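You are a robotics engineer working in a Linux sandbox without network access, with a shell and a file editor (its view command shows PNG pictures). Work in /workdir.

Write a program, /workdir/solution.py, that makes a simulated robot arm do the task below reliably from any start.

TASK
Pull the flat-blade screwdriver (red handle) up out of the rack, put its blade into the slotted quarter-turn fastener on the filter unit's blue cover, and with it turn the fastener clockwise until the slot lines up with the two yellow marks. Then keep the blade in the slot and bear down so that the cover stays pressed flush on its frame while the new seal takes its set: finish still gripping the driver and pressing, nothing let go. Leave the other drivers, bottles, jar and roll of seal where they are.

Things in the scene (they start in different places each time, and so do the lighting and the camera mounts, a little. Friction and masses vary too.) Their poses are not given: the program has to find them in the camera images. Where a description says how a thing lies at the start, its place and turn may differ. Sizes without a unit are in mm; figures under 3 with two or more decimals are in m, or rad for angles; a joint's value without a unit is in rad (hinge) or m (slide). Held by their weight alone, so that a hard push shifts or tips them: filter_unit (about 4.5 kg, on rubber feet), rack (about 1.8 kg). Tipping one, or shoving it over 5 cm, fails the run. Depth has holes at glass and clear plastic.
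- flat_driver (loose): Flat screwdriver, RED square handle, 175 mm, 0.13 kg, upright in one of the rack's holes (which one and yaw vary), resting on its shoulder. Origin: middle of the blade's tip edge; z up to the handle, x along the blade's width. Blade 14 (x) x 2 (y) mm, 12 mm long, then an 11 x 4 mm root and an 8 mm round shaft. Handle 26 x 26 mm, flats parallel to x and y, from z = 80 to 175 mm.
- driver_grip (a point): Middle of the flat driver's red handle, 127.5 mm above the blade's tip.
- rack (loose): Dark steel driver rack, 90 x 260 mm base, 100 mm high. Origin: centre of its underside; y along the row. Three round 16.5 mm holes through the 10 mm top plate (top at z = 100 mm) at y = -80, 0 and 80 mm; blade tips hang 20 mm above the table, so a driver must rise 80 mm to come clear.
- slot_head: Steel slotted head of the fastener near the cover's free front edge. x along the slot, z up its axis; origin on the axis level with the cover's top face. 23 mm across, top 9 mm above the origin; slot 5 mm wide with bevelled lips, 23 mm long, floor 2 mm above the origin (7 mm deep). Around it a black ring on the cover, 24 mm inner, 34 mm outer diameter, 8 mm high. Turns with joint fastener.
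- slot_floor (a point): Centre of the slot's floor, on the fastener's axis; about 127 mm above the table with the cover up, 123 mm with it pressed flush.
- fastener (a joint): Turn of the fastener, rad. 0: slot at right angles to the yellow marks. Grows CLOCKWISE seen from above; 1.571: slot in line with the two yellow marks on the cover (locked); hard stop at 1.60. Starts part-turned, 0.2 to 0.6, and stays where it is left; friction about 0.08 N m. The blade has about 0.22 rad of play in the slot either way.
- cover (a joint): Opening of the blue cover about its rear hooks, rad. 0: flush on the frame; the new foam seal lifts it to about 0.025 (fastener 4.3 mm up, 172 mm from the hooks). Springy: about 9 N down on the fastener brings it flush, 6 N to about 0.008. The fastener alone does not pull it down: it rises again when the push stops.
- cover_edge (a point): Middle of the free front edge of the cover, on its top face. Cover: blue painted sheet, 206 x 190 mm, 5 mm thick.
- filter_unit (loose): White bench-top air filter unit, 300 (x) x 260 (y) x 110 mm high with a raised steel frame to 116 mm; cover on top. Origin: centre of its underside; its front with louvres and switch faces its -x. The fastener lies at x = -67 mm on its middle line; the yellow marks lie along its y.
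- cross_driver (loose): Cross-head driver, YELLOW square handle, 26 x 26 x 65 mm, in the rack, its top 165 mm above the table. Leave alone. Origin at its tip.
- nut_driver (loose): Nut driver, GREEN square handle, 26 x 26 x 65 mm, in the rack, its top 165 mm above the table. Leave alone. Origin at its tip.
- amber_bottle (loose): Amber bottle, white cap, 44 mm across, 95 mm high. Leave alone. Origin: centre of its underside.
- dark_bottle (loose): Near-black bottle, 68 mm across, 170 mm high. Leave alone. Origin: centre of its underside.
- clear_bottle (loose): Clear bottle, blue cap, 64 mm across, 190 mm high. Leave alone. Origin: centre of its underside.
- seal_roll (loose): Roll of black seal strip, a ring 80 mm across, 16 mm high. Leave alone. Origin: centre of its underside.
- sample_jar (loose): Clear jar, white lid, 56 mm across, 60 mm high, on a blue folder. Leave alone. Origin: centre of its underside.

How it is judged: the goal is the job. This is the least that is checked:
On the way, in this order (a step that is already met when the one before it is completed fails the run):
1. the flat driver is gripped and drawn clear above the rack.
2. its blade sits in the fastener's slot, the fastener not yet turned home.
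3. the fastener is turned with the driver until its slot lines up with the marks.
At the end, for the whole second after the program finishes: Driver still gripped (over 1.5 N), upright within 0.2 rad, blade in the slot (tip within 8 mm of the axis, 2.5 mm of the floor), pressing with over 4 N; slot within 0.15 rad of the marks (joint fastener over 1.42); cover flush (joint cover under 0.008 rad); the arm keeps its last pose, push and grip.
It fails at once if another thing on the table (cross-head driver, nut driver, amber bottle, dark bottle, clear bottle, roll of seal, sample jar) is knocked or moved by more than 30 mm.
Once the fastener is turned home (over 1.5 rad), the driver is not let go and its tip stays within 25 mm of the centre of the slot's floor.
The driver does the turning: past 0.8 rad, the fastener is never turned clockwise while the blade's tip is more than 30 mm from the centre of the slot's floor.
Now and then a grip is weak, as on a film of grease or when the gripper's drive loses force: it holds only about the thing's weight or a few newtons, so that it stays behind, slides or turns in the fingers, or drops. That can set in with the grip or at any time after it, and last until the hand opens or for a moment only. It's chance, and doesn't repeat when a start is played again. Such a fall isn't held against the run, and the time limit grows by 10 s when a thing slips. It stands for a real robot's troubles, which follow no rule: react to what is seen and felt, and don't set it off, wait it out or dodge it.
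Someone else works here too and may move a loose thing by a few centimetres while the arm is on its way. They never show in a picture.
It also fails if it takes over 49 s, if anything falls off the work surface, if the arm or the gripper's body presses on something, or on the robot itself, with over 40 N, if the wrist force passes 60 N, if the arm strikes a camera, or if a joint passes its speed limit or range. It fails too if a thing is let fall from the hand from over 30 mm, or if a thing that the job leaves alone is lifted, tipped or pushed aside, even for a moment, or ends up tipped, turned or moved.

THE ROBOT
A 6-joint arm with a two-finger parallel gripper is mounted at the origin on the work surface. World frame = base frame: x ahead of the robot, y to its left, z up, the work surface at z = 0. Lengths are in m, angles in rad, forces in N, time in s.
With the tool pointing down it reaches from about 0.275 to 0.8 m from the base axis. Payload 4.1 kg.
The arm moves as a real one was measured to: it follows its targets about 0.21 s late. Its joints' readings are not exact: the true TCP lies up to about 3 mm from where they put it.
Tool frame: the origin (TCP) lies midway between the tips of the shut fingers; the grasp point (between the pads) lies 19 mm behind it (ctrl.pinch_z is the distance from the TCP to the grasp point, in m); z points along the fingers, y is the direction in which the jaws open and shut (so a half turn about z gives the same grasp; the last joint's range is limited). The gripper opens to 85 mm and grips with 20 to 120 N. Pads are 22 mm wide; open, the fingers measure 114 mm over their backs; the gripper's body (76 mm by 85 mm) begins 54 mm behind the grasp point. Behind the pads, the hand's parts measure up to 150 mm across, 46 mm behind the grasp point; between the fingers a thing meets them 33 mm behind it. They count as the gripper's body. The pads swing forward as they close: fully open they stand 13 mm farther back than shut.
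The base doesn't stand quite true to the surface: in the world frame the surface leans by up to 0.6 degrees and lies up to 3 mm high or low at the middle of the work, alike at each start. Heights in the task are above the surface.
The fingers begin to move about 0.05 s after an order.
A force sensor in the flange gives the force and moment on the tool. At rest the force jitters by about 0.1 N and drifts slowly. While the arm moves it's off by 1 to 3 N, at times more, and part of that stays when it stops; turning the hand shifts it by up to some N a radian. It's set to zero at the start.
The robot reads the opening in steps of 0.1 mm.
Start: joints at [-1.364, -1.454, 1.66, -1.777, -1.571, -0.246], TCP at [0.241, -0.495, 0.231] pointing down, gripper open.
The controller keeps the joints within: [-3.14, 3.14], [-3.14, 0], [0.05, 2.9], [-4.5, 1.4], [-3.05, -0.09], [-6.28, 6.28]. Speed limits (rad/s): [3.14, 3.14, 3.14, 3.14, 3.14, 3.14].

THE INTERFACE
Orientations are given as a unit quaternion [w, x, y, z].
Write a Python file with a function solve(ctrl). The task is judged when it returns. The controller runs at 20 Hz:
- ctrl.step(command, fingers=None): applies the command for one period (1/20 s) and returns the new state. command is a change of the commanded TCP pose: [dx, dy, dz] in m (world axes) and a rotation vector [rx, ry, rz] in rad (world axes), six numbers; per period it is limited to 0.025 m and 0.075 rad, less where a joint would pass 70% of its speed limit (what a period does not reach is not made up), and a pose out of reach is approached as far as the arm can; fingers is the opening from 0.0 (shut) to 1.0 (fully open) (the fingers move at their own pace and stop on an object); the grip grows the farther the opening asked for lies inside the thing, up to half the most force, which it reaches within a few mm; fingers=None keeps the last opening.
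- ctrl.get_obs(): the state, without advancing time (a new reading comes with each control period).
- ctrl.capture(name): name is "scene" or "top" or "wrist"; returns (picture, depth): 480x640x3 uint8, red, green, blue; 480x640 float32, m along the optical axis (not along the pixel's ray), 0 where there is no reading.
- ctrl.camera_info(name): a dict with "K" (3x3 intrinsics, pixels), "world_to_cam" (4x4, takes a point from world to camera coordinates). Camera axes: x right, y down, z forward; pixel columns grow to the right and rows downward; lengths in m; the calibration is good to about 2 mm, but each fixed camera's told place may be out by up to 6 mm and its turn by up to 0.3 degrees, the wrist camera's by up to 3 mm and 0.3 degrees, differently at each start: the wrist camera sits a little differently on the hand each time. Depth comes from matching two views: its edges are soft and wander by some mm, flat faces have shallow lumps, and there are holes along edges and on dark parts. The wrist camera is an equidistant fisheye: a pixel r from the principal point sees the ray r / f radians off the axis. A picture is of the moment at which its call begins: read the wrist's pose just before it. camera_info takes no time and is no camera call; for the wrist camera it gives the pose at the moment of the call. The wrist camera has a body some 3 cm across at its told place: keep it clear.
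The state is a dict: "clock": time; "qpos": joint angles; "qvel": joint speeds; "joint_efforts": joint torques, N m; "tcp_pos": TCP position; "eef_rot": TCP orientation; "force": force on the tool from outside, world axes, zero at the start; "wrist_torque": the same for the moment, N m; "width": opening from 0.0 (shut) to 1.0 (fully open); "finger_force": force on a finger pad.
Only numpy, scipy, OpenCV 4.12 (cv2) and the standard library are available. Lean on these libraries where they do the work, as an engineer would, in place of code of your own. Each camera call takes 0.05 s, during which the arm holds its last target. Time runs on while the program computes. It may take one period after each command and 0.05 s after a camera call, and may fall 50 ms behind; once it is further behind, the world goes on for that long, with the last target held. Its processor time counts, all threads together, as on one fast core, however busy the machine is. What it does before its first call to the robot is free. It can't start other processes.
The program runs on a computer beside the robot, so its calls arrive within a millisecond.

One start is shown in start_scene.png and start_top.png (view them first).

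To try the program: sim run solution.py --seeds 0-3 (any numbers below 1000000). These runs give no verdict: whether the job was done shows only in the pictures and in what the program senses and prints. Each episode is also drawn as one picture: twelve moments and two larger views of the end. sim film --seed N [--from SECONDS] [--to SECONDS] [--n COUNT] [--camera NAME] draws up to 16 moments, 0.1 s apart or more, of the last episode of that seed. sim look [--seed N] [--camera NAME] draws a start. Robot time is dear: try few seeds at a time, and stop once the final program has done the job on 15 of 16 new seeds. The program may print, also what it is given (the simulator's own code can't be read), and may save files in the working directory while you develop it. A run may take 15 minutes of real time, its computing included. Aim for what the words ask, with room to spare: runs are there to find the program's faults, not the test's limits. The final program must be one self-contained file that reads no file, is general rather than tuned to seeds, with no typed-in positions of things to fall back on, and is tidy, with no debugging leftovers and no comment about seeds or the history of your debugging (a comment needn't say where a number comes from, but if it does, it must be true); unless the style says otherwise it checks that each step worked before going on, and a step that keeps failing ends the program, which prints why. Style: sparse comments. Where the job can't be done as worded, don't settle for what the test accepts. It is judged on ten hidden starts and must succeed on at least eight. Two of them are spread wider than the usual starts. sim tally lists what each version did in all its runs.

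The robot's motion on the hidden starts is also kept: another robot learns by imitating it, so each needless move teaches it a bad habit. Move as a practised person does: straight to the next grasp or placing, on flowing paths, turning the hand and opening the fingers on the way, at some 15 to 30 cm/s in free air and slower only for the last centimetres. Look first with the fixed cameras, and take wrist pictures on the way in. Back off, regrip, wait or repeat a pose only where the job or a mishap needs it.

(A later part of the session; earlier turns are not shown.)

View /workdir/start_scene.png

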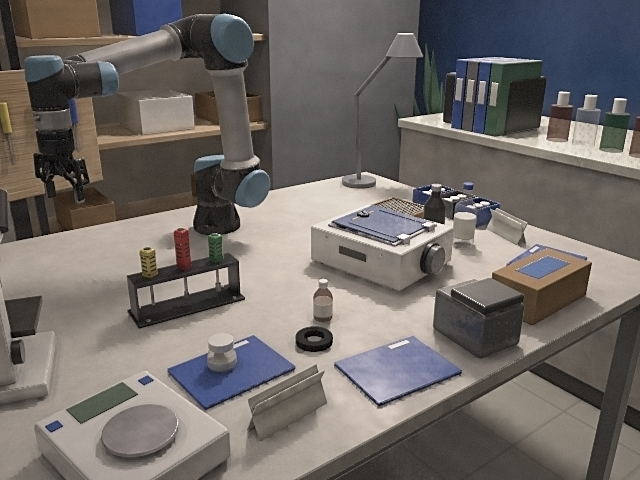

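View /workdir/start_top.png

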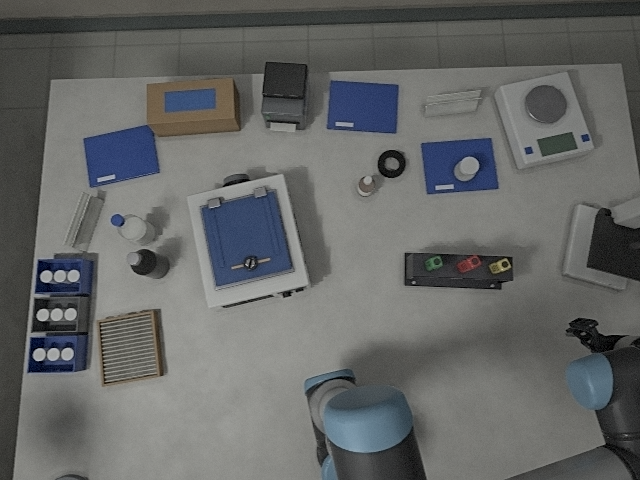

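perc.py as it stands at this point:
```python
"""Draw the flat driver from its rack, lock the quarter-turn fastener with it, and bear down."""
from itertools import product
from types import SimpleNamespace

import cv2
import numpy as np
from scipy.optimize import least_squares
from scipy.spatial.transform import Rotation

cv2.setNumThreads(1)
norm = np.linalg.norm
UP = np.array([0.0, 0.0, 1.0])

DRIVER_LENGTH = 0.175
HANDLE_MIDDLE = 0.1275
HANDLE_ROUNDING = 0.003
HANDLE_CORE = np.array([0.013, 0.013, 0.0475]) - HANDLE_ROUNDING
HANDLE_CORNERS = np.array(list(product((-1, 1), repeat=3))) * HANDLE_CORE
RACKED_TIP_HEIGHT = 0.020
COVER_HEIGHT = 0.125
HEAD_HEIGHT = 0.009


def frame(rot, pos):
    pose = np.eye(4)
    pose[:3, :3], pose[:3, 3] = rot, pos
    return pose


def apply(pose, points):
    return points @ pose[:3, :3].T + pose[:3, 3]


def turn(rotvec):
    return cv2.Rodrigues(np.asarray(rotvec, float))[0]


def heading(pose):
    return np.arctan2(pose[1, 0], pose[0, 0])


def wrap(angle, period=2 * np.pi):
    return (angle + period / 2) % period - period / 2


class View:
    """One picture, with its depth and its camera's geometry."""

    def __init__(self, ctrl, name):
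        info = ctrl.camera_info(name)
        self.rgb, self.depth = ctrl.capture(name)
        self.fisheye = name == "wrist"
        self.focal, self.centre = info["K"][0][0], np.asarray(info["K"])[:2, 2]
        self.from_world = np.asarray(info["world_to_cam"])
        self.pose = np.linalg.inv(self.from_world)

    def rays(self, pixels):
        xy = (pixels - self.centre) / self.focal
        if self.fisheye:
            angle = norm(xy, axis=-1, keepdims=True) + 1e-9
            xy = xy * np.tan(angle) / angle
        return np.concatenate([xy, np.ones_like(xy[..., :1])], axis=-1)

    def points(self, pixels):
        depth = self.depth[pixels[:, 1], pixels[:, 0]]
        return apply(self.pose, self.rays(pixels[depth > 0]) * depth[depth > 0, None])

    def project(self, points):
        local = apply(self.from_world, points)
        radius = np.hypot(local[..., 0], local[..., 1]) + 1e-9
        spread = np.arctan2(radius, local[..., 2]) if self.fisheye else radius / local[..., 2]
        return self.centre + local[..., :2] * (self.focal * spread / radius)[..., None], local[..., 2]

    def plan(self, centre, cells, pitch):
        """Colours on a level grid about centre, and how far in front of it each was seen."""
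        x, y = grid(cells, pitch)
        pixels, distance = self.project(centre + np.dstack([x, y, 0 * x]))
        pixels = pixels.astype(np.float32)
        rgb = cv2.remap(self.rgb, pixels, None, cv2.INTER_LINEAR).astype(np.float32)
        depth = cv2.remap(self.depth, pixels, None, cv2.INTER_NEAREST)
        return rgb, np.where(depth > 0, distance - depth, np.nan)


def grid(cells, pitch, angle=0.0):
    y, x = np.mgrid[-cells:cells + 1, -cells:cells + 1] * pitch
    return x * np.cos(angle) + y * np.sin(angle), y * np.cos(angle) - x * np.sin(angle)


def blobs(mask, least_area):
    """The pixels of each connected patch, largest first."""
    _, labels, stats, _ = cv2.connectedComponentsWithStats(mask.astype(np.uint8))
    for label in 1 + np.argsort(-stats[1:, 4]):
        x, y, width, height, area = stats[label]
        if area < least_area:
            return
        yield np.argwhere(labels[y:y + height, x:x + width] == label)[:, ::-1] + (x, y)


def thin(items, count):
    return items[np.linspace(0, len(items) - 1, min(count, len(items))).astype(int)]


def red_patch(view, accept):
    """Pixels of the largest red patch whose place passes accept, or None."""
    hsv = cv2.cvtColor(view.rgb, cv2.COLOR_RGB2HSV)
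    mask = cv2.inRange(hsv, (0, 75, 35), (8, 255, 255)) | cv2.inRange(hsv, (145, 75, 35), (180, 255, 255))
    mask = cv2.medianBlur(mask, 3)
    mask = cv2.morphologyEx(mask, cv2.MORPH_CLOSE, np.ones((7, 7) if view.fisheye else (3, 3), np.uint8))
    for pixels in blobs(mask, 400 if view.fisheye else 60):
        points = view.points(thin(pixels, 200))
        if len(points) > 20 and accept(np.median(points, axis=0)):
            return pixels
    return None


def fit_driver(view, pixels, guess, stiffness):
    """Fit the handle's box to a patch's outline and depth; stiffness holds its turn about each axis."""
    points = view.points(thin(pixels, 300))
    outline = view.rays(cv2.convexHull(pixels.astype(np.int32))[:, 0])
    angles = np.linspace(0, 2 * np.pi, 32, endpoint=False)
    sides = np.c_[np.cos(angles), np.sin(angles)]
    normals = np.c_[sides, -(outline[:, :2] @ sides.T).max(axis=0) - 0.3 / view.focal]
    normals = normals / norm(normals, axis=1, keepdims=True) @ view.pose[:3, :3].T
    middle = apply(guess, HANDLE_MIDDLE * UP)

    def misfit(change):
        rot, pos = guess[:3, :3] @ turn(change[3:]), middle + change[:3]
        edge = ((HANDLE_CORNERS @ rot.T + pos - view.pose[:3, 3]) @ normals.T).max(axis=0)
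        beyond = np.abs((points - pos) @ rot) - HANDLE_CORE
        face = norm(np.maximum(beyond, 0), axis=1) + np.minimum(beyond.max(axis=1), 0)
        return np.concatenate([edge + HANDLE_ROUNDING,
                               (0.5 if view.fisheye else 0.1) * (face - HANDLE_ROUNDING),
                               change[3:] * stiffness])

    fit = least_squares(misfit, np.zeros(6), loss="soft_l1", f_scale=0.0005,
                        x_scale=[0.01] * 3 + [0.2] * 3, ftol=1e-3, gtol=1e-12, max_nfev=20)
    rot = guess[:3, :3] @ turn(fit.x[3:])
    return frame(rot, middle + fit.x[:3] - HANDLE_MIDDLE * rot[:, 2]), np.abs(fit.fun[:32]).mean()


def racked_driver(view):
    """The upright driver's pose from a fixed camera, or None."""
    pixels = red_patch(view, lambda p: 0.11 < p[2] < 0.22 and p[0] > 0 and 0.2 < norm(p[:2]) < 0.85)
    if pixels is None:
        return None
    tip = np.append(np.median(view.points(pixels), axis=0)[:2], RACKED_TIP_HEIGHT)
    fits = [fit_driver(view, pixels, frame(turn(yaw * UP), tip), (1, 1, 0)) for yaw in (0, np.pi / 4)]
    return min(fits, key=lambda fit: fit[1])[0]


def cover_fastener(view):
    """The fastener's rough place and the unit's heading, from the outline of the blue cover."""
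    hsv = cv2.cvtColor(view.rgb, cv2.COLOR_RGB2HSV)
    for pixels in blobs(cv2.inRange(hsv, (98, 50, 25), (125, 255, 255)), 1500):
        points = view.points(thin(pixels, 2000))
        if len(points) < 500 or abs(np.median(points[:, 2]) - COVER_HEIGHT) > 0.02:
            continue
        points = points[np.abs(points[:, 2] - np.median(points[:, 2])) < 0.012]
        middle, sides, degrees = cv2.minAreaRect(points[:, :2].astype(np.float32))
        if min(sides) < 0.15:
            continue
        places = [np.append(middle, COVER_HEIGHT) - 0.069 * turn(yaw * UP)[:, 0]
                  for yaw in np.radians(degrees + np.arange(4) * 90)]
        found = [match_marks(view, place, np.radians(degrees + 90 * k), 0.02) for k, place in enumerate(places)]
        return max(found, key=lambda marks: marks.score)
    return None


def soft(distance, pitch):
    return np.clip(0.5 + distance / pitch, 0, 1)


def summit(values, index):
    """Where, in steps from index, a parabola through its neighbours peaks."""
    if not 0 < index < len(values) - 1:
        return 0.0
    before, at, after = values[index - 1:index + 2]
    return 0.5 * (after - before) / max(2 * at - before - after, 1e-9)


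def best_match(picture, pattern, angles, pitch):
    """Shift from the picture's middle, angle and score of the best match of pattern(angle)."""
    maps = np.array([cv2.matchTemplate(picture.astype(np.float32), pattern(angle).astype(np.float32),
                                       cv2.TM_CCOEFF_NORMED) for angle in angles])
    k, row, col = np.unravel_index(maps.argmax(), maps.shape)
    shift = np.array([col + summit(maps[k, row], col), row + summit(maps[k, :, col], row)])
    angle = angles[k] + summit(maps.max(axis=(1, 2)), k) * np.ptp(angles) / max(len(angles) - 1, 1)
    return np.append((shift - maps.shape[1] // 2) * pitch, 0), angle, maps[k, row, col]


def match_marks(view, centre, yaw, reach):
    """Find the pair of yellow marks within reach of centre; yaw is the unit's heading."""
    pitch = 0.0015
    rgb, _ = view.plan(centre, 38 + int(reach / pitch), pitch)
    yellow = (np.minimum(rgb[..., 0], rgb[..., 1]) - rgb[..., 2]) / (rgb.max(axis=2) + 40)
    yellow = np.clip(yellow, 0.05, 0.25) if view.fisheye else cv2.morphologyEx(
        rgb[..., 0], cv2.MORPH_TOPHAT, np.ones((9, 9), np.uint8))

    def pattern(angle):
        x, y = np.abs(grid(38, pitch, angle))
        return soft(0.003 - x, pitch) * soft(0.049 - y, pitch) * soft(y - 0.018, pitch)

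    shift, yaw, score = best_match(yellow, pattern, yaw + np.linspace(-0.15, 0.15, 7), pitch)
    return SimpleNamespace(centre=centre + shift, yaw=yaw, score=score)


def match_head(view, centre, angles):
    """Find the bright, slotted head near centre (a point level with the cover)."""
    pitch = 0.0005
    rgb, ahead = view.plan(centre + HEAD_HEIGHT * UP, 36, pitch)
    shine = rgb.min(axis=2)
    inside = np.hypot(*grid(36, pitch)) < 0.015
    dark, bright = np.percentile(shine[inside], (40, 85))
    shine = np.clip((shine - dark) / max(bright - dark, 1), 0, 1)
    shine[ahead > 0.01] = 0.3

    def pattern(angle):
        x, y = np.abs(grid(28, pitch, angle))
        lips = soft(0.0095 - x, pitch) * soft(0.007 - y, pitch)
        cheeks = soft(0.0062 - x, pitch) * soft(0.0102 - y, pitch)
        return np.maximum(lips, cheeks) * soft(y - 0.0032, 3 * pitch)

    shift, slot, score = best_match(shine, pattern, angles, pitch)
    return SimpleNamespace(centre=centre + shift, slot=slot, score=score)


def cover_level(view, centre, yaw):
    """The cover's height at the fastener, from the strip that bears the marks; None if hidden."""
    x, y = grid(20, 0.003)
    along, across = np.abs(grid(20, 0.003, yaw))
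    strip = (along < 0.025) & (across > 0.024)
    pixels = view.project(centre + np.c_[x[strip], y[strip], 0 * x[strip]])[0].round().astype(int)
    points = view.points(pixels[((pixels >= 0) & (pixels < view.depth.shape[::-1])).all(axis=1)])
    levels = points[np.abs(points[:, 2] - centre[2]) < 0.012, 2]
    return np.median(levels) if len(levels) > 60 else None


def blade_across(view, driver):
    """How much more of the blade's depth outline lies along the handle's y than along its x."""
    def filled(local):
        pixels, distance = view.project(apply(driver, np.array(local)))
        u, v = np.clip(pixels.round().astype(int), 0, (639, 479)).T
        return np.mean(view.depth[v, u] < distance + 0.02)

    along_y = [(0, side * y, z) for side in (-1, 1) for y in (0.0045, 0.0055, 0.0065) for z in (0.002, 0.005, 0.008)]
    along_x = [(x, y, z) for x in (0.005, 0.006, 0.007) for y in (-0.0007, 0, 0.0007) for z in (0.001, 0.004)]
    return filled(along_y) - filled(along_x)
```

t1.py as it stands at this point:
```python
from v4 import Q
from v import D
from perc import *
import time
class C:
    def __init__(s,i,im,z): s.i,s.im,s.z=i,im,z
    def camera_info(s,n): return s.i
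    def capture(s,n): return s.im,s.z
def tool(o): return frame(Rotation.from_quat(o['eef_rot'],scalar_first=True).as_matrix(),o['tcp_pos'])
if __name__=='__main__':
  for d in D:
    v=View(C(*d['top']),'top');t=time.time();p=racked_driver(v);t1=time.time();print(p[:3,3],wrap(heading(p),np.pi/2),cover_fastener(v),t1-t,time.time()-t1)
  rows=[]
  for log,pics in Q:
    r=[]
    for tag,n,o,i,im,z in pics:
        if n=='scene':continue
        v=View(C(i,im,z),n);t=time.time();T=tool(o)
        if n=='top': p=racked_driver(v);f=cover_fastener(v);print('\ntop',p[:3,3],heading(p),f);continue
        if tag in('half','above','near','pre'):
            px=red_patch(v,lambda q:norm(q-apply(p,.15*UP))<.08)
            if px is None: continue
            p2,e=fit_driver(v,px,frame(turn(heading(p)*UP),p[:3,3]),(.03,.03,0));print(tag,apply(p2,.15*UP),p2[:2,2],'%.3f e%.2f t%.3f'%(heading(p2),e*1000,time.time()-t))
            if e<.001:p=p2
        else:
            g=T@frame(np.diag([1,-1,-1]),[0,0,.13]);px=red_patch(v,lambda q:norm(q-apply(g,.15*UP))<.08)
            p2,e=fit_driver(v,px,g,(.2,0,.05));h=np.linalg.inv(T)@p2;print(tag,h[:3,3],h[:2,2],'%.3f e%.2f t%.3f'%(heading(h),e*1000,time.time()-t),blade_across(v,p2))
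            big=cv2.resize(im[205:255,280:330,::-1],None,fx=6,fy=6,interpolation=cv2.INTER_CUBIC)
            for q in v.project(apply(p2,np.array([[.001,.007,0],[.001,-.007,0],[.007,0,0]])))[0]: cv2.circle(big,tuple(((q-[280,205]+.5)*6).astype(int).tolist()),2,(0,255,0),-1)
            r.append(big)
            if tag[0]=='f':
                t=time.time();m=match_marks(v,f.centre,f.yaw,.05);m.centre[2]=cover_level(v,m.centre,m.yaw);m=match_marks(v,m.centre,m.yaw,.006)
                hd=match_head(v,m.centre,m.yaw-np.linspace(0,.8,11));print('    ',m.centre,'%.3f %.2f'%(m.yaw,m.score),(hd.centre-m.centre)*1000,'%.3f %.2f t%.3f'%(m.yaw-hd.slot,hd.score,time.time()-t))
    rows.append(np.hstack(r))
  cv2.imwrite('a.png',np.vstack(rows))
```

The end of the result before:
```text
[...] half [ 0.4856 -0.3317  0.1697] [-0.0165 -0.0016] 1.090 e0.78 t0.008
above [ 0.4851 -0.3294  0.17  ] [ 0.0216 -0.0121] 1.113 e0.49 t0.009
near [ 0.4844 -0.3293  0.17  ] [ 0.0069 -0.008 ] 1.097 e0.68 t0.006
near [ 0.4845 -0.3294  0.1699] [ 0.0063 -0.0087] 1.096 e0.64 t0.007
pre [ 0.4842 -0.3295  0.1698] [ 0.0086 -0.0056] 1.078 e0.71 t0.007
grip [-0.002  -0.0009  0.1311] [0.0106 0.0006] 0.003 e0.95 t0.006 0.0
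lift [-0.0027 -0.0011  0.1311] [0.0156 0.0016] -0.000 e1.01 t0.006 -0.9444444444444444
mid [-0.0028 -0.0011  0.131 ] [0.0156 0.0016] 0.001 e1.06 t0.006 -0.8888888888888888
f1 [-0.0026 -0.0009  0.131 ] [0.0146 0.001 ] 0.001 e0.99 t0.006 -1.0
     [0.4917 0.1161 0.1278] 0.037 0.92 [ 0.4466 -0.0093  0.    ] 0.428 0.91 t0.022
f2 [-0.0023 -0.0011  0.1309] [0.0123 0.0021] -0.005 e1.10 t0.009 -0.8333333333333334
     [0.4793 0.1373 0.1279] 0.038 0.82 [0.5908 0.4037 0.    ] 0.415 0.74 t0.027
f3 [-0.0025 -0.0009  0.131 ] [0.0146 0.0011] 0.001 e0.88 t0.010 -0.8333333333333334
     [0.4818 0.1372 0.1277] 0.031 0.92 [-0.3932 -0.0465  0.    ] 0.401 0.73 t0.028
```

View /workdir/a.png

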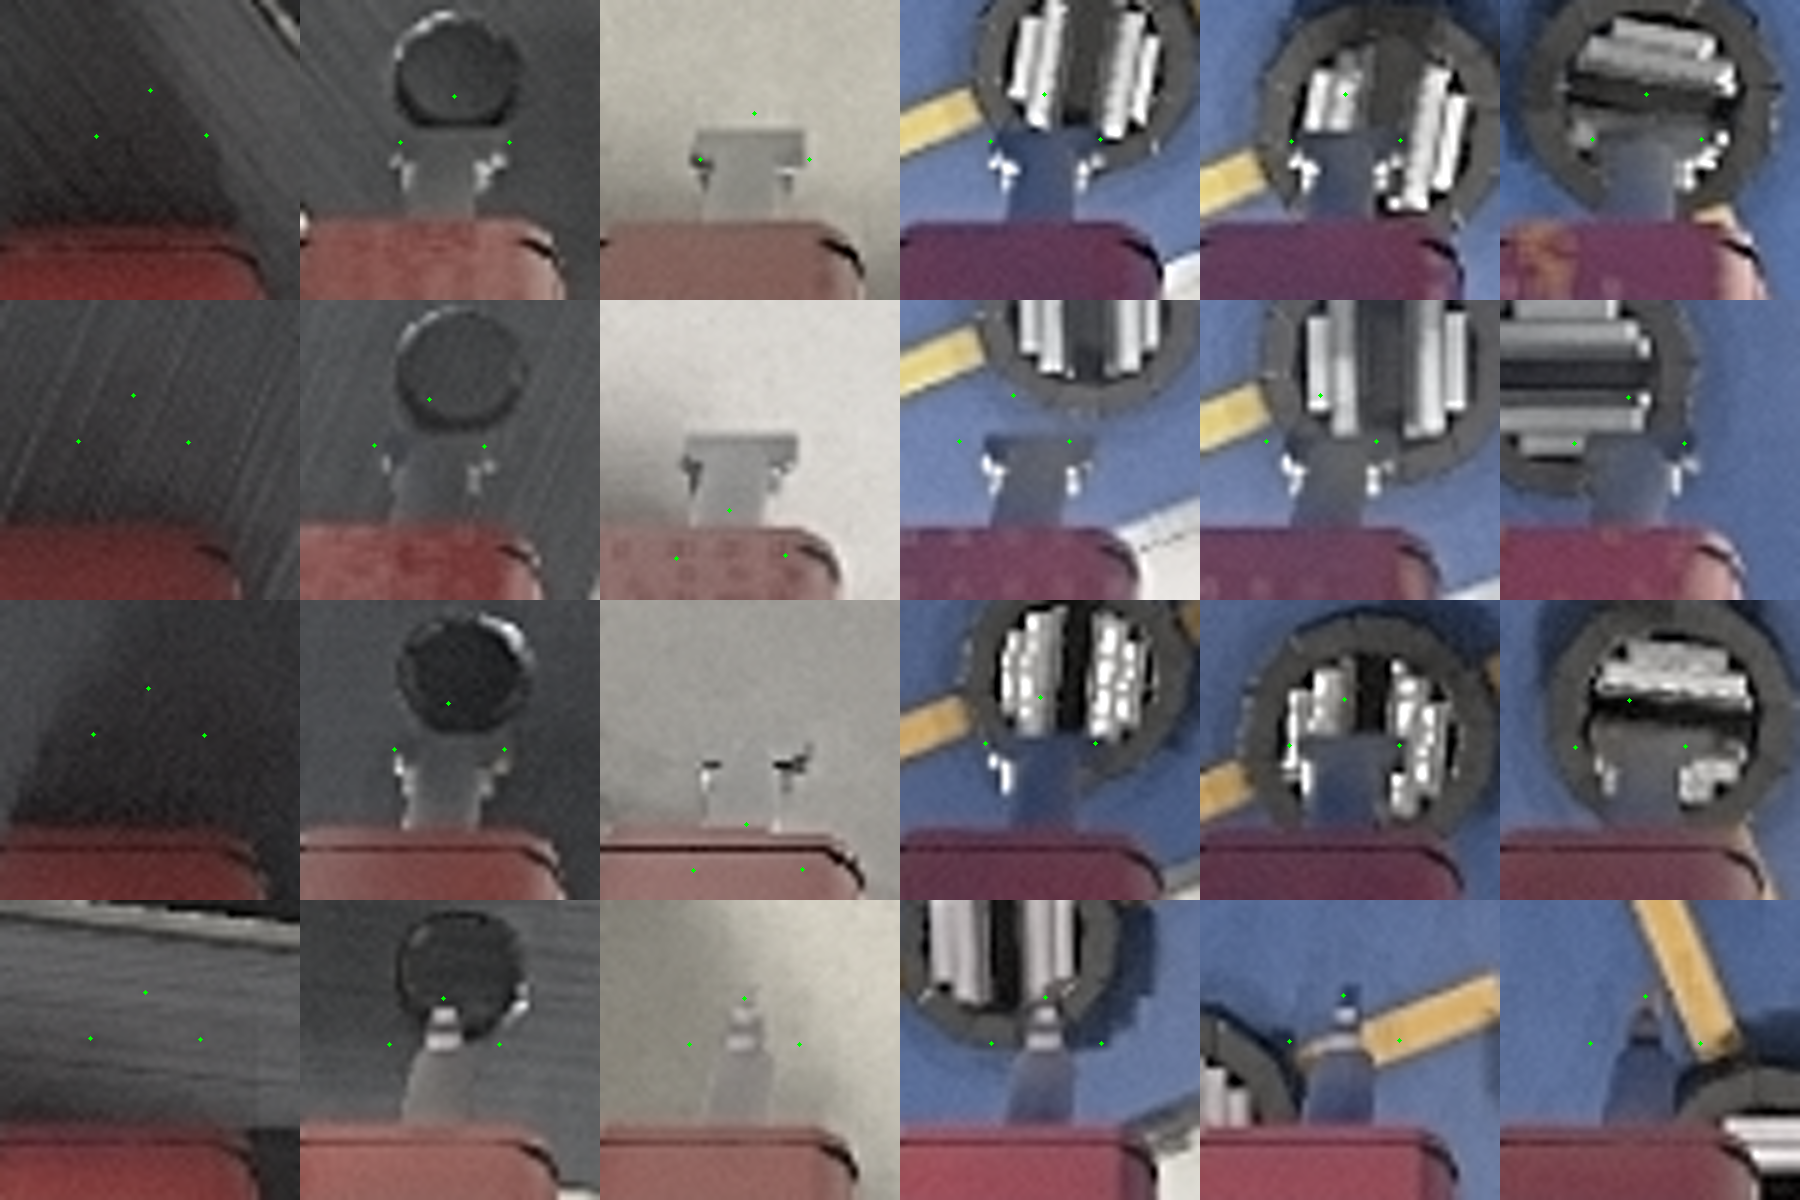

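```bash
cd /workdir; cat > t2.py <<'E'
from t1 import *
truth={0:(280+150.5/6-.5,205+129/6-.5),1:(280+141.5/6-.5,205+134/6-.5),2:(280+157/6-.5,205+133/6-.5),3:(280+148/6-.5,205+86/6-.5)}
ims=[]
for k,(log,pics) in enumerate(Q):
    r=[]
    for tag,n,o,i,im,z in pics:
        if n!='wrist' or tag not in('grip','lift','mid','f1','f2'):continue
        v=View(C(i,im,z),n);T=tool(o);Ti=np.linalg.inv(T)
        px=np.mgrid[225:375,190:400].reshape(2,-1).T;px=px[z[px[:,1],px[:,0]]>0]
        P=apply(Ti,v.points(px))*1000
        if tag=='grip':
            c=(Ti@v.pose);d=c[:3,:3]@v.rays(np.array(truth[k]));print('truth',(c[:3,3]+d*(.131-c[2,3])/d[2])*1000-[1 if k<3 else 7,0,0])
        x,y,zz=P.T
        top=np.median(zz[(np.hypot(x,y)<7)&(zz<0)])
        f=(abs(y)<7)&(zz>top+8)&(zz<top+85)&(abs(x)<30);c=np.polyfit(zz[f],x[f],1)
        h=(abs(y)<20)&(zz>5)&(zz<top+85)&(abs(x)<30)
        s=(abs(y)<20)&(zz>top+135)&(zz<top+178)&(abs(x)<30)
        print(tag,'top %.1f slope %.4f xtip %.2f xbot %.2f yh %.2f %.2f'%(top,c[0],np.polyval(c,top+175)-13,np.polyval(c,top+70)-13,y[h].mean(),np.percentile(y[h],(3,97)).mean()),end=' ')
        if s.sum()>10: print('ys %.2f n %d xs %.2f zs %.1f'%(y[s].mean(),s.sum(),np.median(x[s]),np.median(zz[s])),'sd %.2f'%y[s&(zz>top+160)].std())
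        else: print()
        if tag in('lift','mid','f1'):
            cv=np.zeros((200,600,3),np.uint8)
            for a in P[(abs(y)<8)&(zz<150)&(zz>60)]: cv2.circle(cv,(int((a[2]-60)*6),int(100-a[0]*6)),1,(255,255,255) if abs(a[1])<3 else (0,0,255),-1)
            cv2.line(cv,(int((top+115)*6),0),(int((top+115)*6),200),(0,255,0));cv[100]=(255,0,0)
            r.append(cv)
    ims.append(np.hstack(r))
cv2.imwrite('a.png',np.vstack(ims))
E
python3 t2.py
```

View /workdir/a.png

```text
truth [ -0.691  -0.322 131.   ]
grip top -45.5 slope 0.0145 xtip 0.93 xbot -0.59 yh 0.82 0.35 ys 12.28 n 19 xs 24.87 zs 125.3 sd 3.58
lift top -43.2 slope 0.0194 xtip 1.56 xbot -0.48 yh 0.93 0.74 ys 0.00 n 207 xs 0.65 zs 114.4 sd 7.18
mid top -43.2 slope 0.0148 xtip 1.02 xbot -0.53 yh 0.61 0.33 ys -0.62 n 153 xs 1.42 zs 110.6 sd 4.14
f1 top -43.2 slope 0.0115 xtip 0.69 xbot -0.52 yh 0.71 0.49 ys -0.54 n 174 xs 1.18 zs 110.7 sd 4.47
f2 top -43.2 slope 0.0146 xtip 1.02 xbot -0.52 yh 0.86 0.50 ys 0.88 n 254 xs 0.29 zs 116.4 sd 7.02
truth [ -1.3502  -1.4635 131.    ]
grip top -45.7 slope 0.0110 xtip 0.78 xbot -0.38 yh -0.95 -1.82 
lift top -45.8 slope 0.0121 xtip 0.90 xbot -0.37 yh -0.90 -1.53 ys -1.19 n 180 xs 1.22 zs 108.5 sd 7.81
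mid top -45.8 slope 0.0070 xtip 0.25 xbot -0.48 yh -0.87 -1.49 ys -1.28 n 146 xs 1.54 zs 106.0 sd 5.74
f1 top -45.7 slope 0.0116 xtip 0.82 xbot -0.39 yh -0.98 -1.49 ys -1.07 n 155 xs 1.44 zs 107.6 sd 4.36
f2 top -45.7 slope 0.0132 xtip 1.03 xbot -0.36 yh -0.80 -1.51 ys -0.95 n 198 xs 0.61 zs 111.6 sd 6.72
truth [ -1.2198   0.5114 131.    ]
grip top -45.9 slope 0.0221 xtip 1.75 xbot -0.57 yh 0.76 -0.07 
lift top -45.9 slope 0.0109 xtip 0.36 xbot -0.79 yh 0.67 0.16 ys 0.92 n 174 xs 0.71 zs 110.5 sd 7.25
mid top -45.9 slope 0.0138 xtip 0.67 xbot -0.77 yh 0.57 0.10 ys 0.10 n 140 xs 1.25 zs 107.0 sd 4.13
f1 top -45.9 slope 0.0195 xtip 1.39 xbot -0.65 yh 0.98 0.47 ys -0.00 n 149 xs 1.31 zs 107.6 sd 4.01
f2 top -45.9 slope 0.0086 xtip 0.11 xbot -0.79 yh 0.82 0.43 ys -0.09 n 207 xs 0.38 zs 112.7 sd 7.06
truth [ -1.1044  -0.5748 131.    ]
grip top -45.7 slope 0.0100 xtip 0.72 xbot -0.33 yh 0.32 -0.01 ys 2.95 n 45 xs 18.71 zs 123.0 sd 11.16
lift top -45.7 slope 0.0133 xtip 1.21 xbot -0.19 yh 0.20 0.09 ys -0.35 n 139 xs 2.62 zs 107.4 sd 3.88
mid top -45.7 slope 0.0063 xtip 0.32 xbot -0.34 yh 0.12 0.06 ys 0.23 n 114 xs 2.61 zs 108.0 sd 2.57
f1 top -45.7 slope 0.0073 xtip 0.36 xbot -0.40 yh 0.05 -0.23 ys -0.81 n 129 xs 2.65 zs 108.1 sd 3.54
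f2 top -45.7 slope 0.0086 xtip 0.54 xbot -0.37 yh 0.30 0.00 ys -0.31 n 172 xs 2.12 zs 112.2 sd 4.85
```

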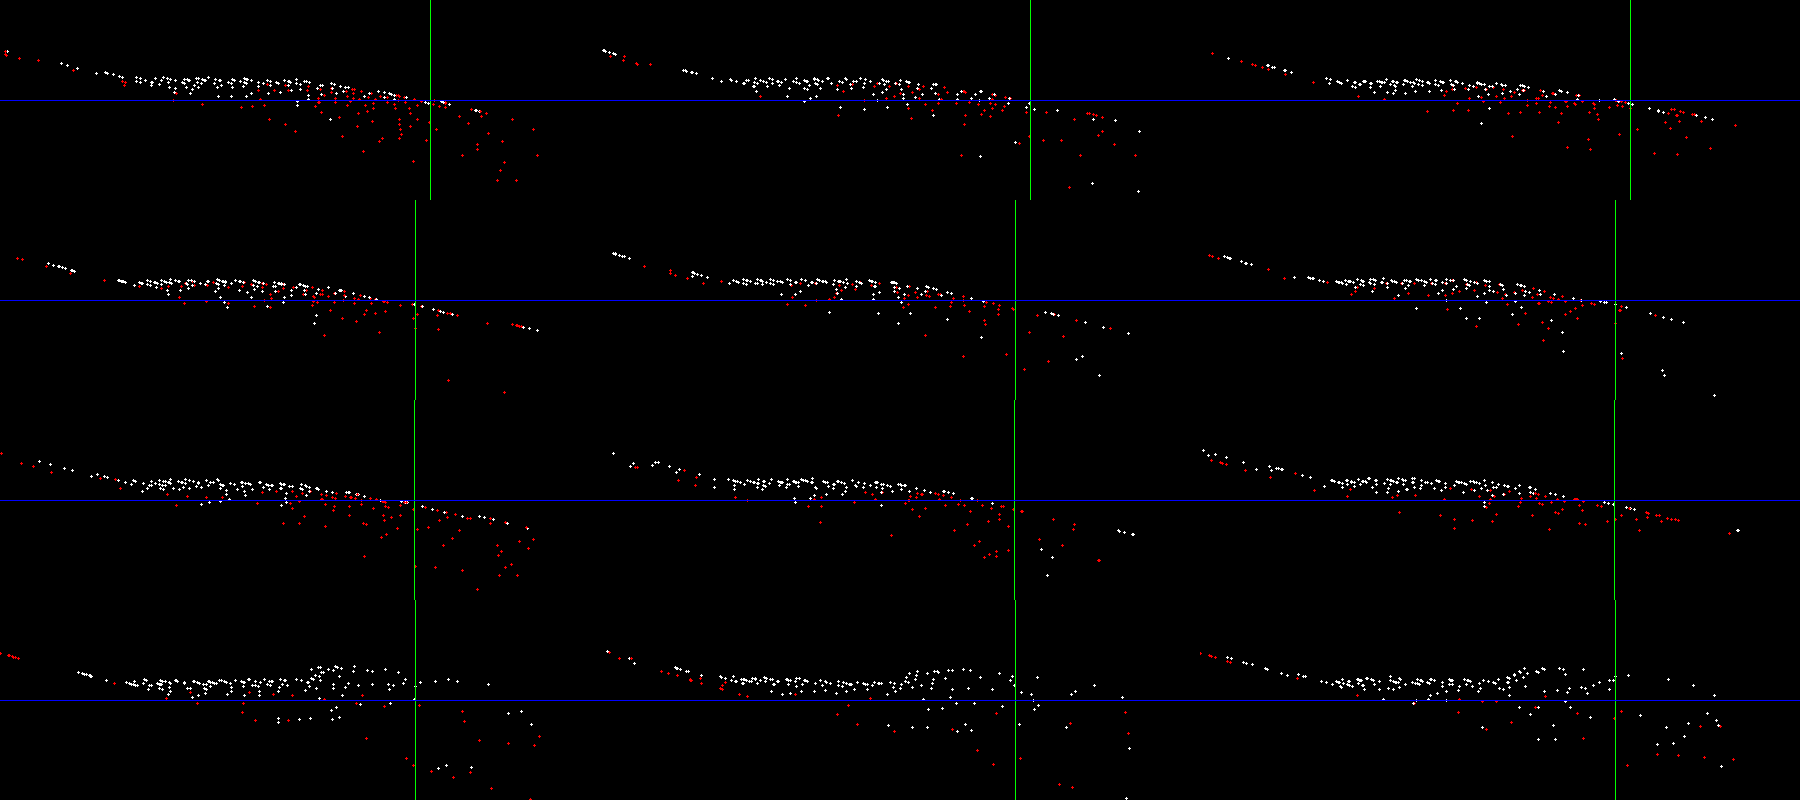

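```bash
cd /workdir; python3 - <<'E'
s=open('perc.py').read()
s=s[:s.index('def summit')]
s+='''def match(picture, hidden, pattern, radius, angles, pitch):
    """Shift from the picture's middle, angle and correlation of the best fit of pattern(x, y)."""
    cells = round(radius / pitch)
    hidden = cv2.dilate(hidden.astype(np.uint8), np.ones((5, 5), np.uint8)) > 0
    filled = np.where(hidden, picture.mean(), picture).astype(np.float32)
    maps = np.array([cv2.matchTemplate(filled, pattern(*grid(cells, pitch, angle)).astype(np.float32),
                                       cv2.TM_CCOEFF) for angle in angles])
    best, row, col = np.unravel_index(maps.argmax(), maps.shape)
    window = np.s_[row:row + 2 * cells + 1, col:col + 2 * cells + 1]
    near = cv2.dilate(pattern(*grid(cells, pitch, angles[best])), np.ones((9, 9), np.uint8)) > 0
    used = near & ~hidden[window]
    seen = picture[window][used]
    if used.sum() < 0.4 * near.sum() or seen.std() < 0.02:
        return np.zeros(3), angles[best], 0.0
    x, y = (axis[used] for axis in grid(cells, pitch))

    def misfit(guess):
        dx, dy, cos, sin = x - guess[0] * pitch, y - guess[1] * pitch, np.cos(guess[2]), np.sin(guess[2])
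        return guess[3] * pattern(dx * cos + dy * sin, dy * cos - dx * sin) + guess[4] - seen

    fit = least_squares(misfit, [0, 0, angles[best], 1, 0], ftol=1e-3, max_nfev=8)
    shift = (fit.x[:2] + (col, row) - maps.shape[1] // 2) * pitch
    return np.append(shift, 0), fit.x[2], np.sqrt(max(0, 1 - fit.fun.var() / seen.var()))


def marks_pattern(x, y):
    return soft(0.003 - abs(x), 0.002) * soft(0.049 - abs(y), 0.002) * soft(abs(y) - 0.018, 0.005)


def head_pattern(x, y):
    lips = soft(0.0095 - abs(x), 0.001) * soft(0.007 - abs(y), 0.001)
    cheeks = soft(0.0062 - abs(x), 0.001) * soft(0.0102 - abs(y), 0.001)
    return np.maximum(lips, cheeks) * soft(abs(y) - 0.0032, 0.002)


def match_marks(view, centre, yaw, reach):
    """Find the pair of yellow marks within reach of centre; yaw is the unit's rough heading."""
    pitch, radius = 0.0015, 0.057
    rgb, ahead = view.plan(centre, round((radius + reach) / pitch), pitch)
    yellow = (np.minimum(rgb[..., 0], rgb[..., 1]) - rgb[..., 2]) / (rgb.max(axis=2) + 40)
    narrow = cv2.morphologyEx(yellow, cv2.MORPH_TOPHAT, np.ones((9, 9), np.uint8))
    picture = np.clip(narrow / 0.3, 0, 1)
    if view.fisheye:
        picture *= np.clip(yellow / 0.15, 0, 1)
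    shift, yaw, score = match(picture, ahead > 0.02, marks_pattern, radius, yaw + np.linspace(-0.2, 0.2, 5), pitch)
    return SimpleNamespace(centre=centre + shift, yaw=yaw, score=score)


def match_head(view, centre, angles):
    """Find the bright, slotted head near centre (a point level with the cover)."""
    pitch, cells = 0.0006, 28
    rgb, ahead = view.plan(centre + HEAD_HEIGHT * UP, cells, pitch)
    shine = rgb.min(axis=2)
    dark, bright = np.percentile(shine[np.hypot(*grid(cells, pitch)) < 0.015], (40, 88))
    picture = np.clip((shine - dark) / max(bright - dark, 1), -0.3, 1)
    shift, slot, score = match(picture, ahead > 0.005, head_pattern, 0.013, angles, pitch)
    return SimpleNamespace(centre=centre + shift, slot=slot, score=score)


def cover_level(view, centre, yaw):
    """The cover's height at the fastener, from the strip that bears the marks; None if hidden."""
    x, y = grid(20, 0.003)
    along, across = np.abs(grid(20, 0.003, yaw))
    strip = (along < 0.02) & (across > 0.024)
    pixels = view.project(centre + np.c_[x[strip], y[strip], 0 * x[strip]])[0].round().astype(int)
    points = view.points(pixels[((pixels >= 0) & (pixels < view.depth.shape[::-1])).all(axis=1)])
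    levels = points[np.abs(points[:, 2] - centre[2]) < 0.012, 2]
    return np.median(levels) if len(levels) > 60 else None


def held_driver(view, tool):
    """The driver in the tool frame, from wrist depth (its colours mirror the scene); None if gone.

    Gives its tip, its lean about the jaws' axis and, if the blade is in sight, how far that juts towards the camera.
    """
    pixels = np.mgrid[235:365, 120:420].reshape(2, -1).T
    points = apply(np.linalg.inv(tool), view.points(pixels))
    x, y, z = points[(np.abs(points - (0, 0, 0.06)) < (0.06, 0.02, 0.125)).all(axis=1)].T
    face = (abs(y) < 0.007) & (z > 0.0) & (z < 0.028)
    if face.sum() < 100:
        return None
    lean, front = np.polyfit(z[face], x[face], 1)
    out = x - (front - 0.013 + lean * z)
    cap = (np.hypot(out, y) < 0.007) & (z < 0.005)
    if cap.sum() < 100:
        return None
    top = np.median(z[cap])
    below = (z - top + lean * (x - front + 0.013 - lean * top)) / np.hypot(1, lean)
    face = (abs(y) < 0.007) & (below > 0.008) & (below < 0.085) & (abs(out - 0.013) < 0.004)
    side = np.percentile(y[(z > 0.005) & (below < 0.085) & (abs(out) < 0.02)], (3, 97)).mean()
    lean, front = np.polyfit(z[face], x[face], 1)
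    out = x - (front - 0.013 + lean * z)
    steel = (below > 0.135) & (below < 0.172) & (np.hypot(out, y - side) < 0.010)
    shaft = steel & (below < 0.148) & (abs(y - side) < 0.002)
    blade = steel & (below > 0.161)
    axis, jut = front - 0.013, None
    if shaft.sum() >= 6 and blade.sum() >= 6:
        lean, axis = np.polyfit([z[face].mean(), np.median(z[shaft])],
                                [x[face].mean() - 0.013, np.median(x[shaft]) - 0.004], 1)
        side = (side + y[steel].mean()) / 2
        jut = np.percentile((x - axis - lean * z)[blade], 85)
    reach = top + DRIVER_LENGTH / np.hypot(1, lean)
    return SimpleNamespace(tip=np.array([axis + lean * reach, side, reach]), lean=np.arctan(lean), jut=jut)
'''
open('perc.py','w').write(s)
E
cat > t3.py <<'E'
from t1 import *
for d in D:
    v=View(C(*d['top']),'top');t1=time.time();print(cover_fastener(v),time.time()-t1)
for log,pics in Q:
    for tag,n,o,i,im,z in pics:
        if n=='scene':continue
        v=View(C(i,im,z),n);t=time.time();T=tool(o)
        if n=='top': f=cover_fastener(v);print();continue
        if tag in('half','above','near','pre'):continue
        h=held_driver(v,T);print(tag,h.tip*1000,'%.4f'%h.lean,h.jut,'t%.3f'%(time.time()-t))
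        if tag[0]=='f':
                t=time.time();m=match_marks(v,f.centre,f.yaw,.06);m.centre[2]=cover_level(v,m.centre,m.yaw);m=match_marks(v,m.centre,m.yaw,.006)
                hd=match_head(v,m.centre,m.yaw-np.linspace(0,.8,6));print('            ',m.centre,'%.3f %.2f'%(m.yaw,m.score),(hd.centre-m.centre)*1000,'%.3f %.2f t%.3f'%(m.yaw-hd.slot,hd.score,time.time()-t))
E
OMP_NUM_THREADS=1 python3 t3.py
```

```text
namespace(centre=array([0.4436, 0.2831, 0.125 ]), yaw=np.float64(5.991802369153988), score=np.float64(0.869283487092048)) 0.09288740158081055
namespace(centre=array([0.4149, 0.2779, 0.125 ]), yaw=np.float64(0.2678024308500887), score=np.float64(0.8674501101777958)) 0.048520803451538086
namespace(centre=array([0.4463, 0.1197, 0.125 ]), yaw=np.float64(6.038505843953105), score=np.float64(0.8453360233751063)) 0.044858694076538086
namespace(centre=array([0.4913, 0.1118, 0.125 ]), yaw=np.float64(0.047765325835531475), score=np.float64(0.8685136185685649)) 0.04860115051269531
namespace(centre=array([0.4727, 0.1866, 0.125 ]), yaw=np.float64(6.028322082344324), score=np.float64(0.8631515095879719)) 0.047048330307006836
namespace(centre=array([0.5057, 0.1784, 0.125 ]), yaw=np.float64(6.147789631036018), score=np.float64(0.8856335877283528)) 0.048395633697509766

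grip [ -0.5983   0.3176 129.489 ] 0.0012 None t0.012
lift [ -1.2603   0.0374 131.7858] -0.0042 0.002277417202466857 t0.010
mid [ -0.9436  -0.2522 131.7832] -0.0019 0.0022119157210128055 t0.009
f1 [ -1.1686   0.0538 131.7561] -0.0038 0.002198016768510362 t0.009
             [0.4383 0.2845 0.1303] 5.982 0.97 [ 0.1818 -0.0273  0.    ] 0.579 0.91 t0.060
f2 [ -0.3476   0.0308 131.7931] 0.0023 0.001588961729218011 t0.014
             [0.438  0.2844 0.1299] 5.982 0.97 [ 0.0586 -0.1753  0.    ] 0.574 0.90 t0.038
f3 [ -1.0673   0.2792 131.8066] -0.0030 0.0020873059546297817 t0.010
             [0.4423 0.2846 0.13  ] 5.976 0.97 [-0.8686 -0.5005  0.    ] 0.560 0.91 t0.034

grip [ -0.6962  -1.8296 129.2543] -0.0015 None t0.010
lift [ -1.061   -1.2901 129.1721] -0.0038 0.002085363989405406 t0.009
mid [ -1.072   -1.1397 129.2128] -0.0040 0.0020586806300669437 t0.009
f1 [ -0.9191  -1.2356 129.2499] -0.0030 0.0017471136841039267 t0.009
             [0.4188 0.2733 0.1279] 0.257 0.98 [0.0416 0.1125 0.    ] 0.372 0.89 t0.028
f2 [ -0.4565  -1.0225 129.2553] 0.0003 0.0016787127586217743 t0.009
             [0.4187 0.2733 0.1279] 0.257 0.98 [0.0059 0.0931 0.    ] 0.372 0.86 t0.026
f3 [ -1.2542  -1.1105 129.2189] -0.0055 0.0023407113255225123 t0.009
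             [0.4245 0.2728 0.1279] 0.253 0.98 [-0.4227 -0.5595  0.    ] 0.372 0.88 t0.032

grip [ -0.5036  -0.0199 129.0554] 0.0033 None t0.010
lift [ -1.2218   0.0246 129.0907] -0.0016 0.0021329216540402806 t0.010
mid [ -0.9938   0.0709 129.0287] 0.0003 0.0020480507975060265 t0.010
f1 [ -0.7735   0.3088 129.0681] 0.0016 0.0018787052037075277 t0.010
             [0.4392 0.1207 0.1254] 6.022 0.98 [0.7007 0.0121 0.    ] 0.482 0.93 t0.032
f2 [ -0.8325   0.1081 129.0405] 0.0010 0.0016506160969506703 t0.013
             [0.4391 0.1206 0.1254] 6.023 0.98 [0.6416 0.0297 0.    ] 0.470 0.90 t0.029
f3 [ -0.6305   0.3333 129.0651] 0.0030 0.001752969327499966 t0.010
             [0.4446 0.1216 0.1255] 6.013 0.98 [-0.5237 -0.4312  0.    ] 0.488 0.93 t0.029

grip [ -1.0265  -0.0103 129.3134] -0.0046 None t0.014
lift [ -1.3097  -0.0983 129.3298] -0.0072 0.006289444048947521 t0.013
mid [ -1.0918   0.0635 129.3124] -0.0052 0.005856522678482983 t0.011
f1 [ -0.9683  -0.2278 129.2887] -0.0042 0.006035548615284033 t0.010
             [0.4918 0.1159 0.1278] 0.036 0.98 [0.423  0.1845 0.    ] 0.370 0.93 t0.034
f2 [ -1.454   -0.004  129.3104] -0.0076 0.006633650413059229 t0.011
             [0.4792 0.1376 0.1279] 0.037 0.98 [ 0.5032 -0.0129  0.    ] 0.385 0.92 t0.033
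f3 [ -1.2224  -0.1344 129.4591] -0.0064 0.006196352252699074 t0.011
             [0.4818 0.1379 0.1277] 0.030 0.99 [-0.0667 -0.7278  0.    ] 0.379 0.90 t0.031
```

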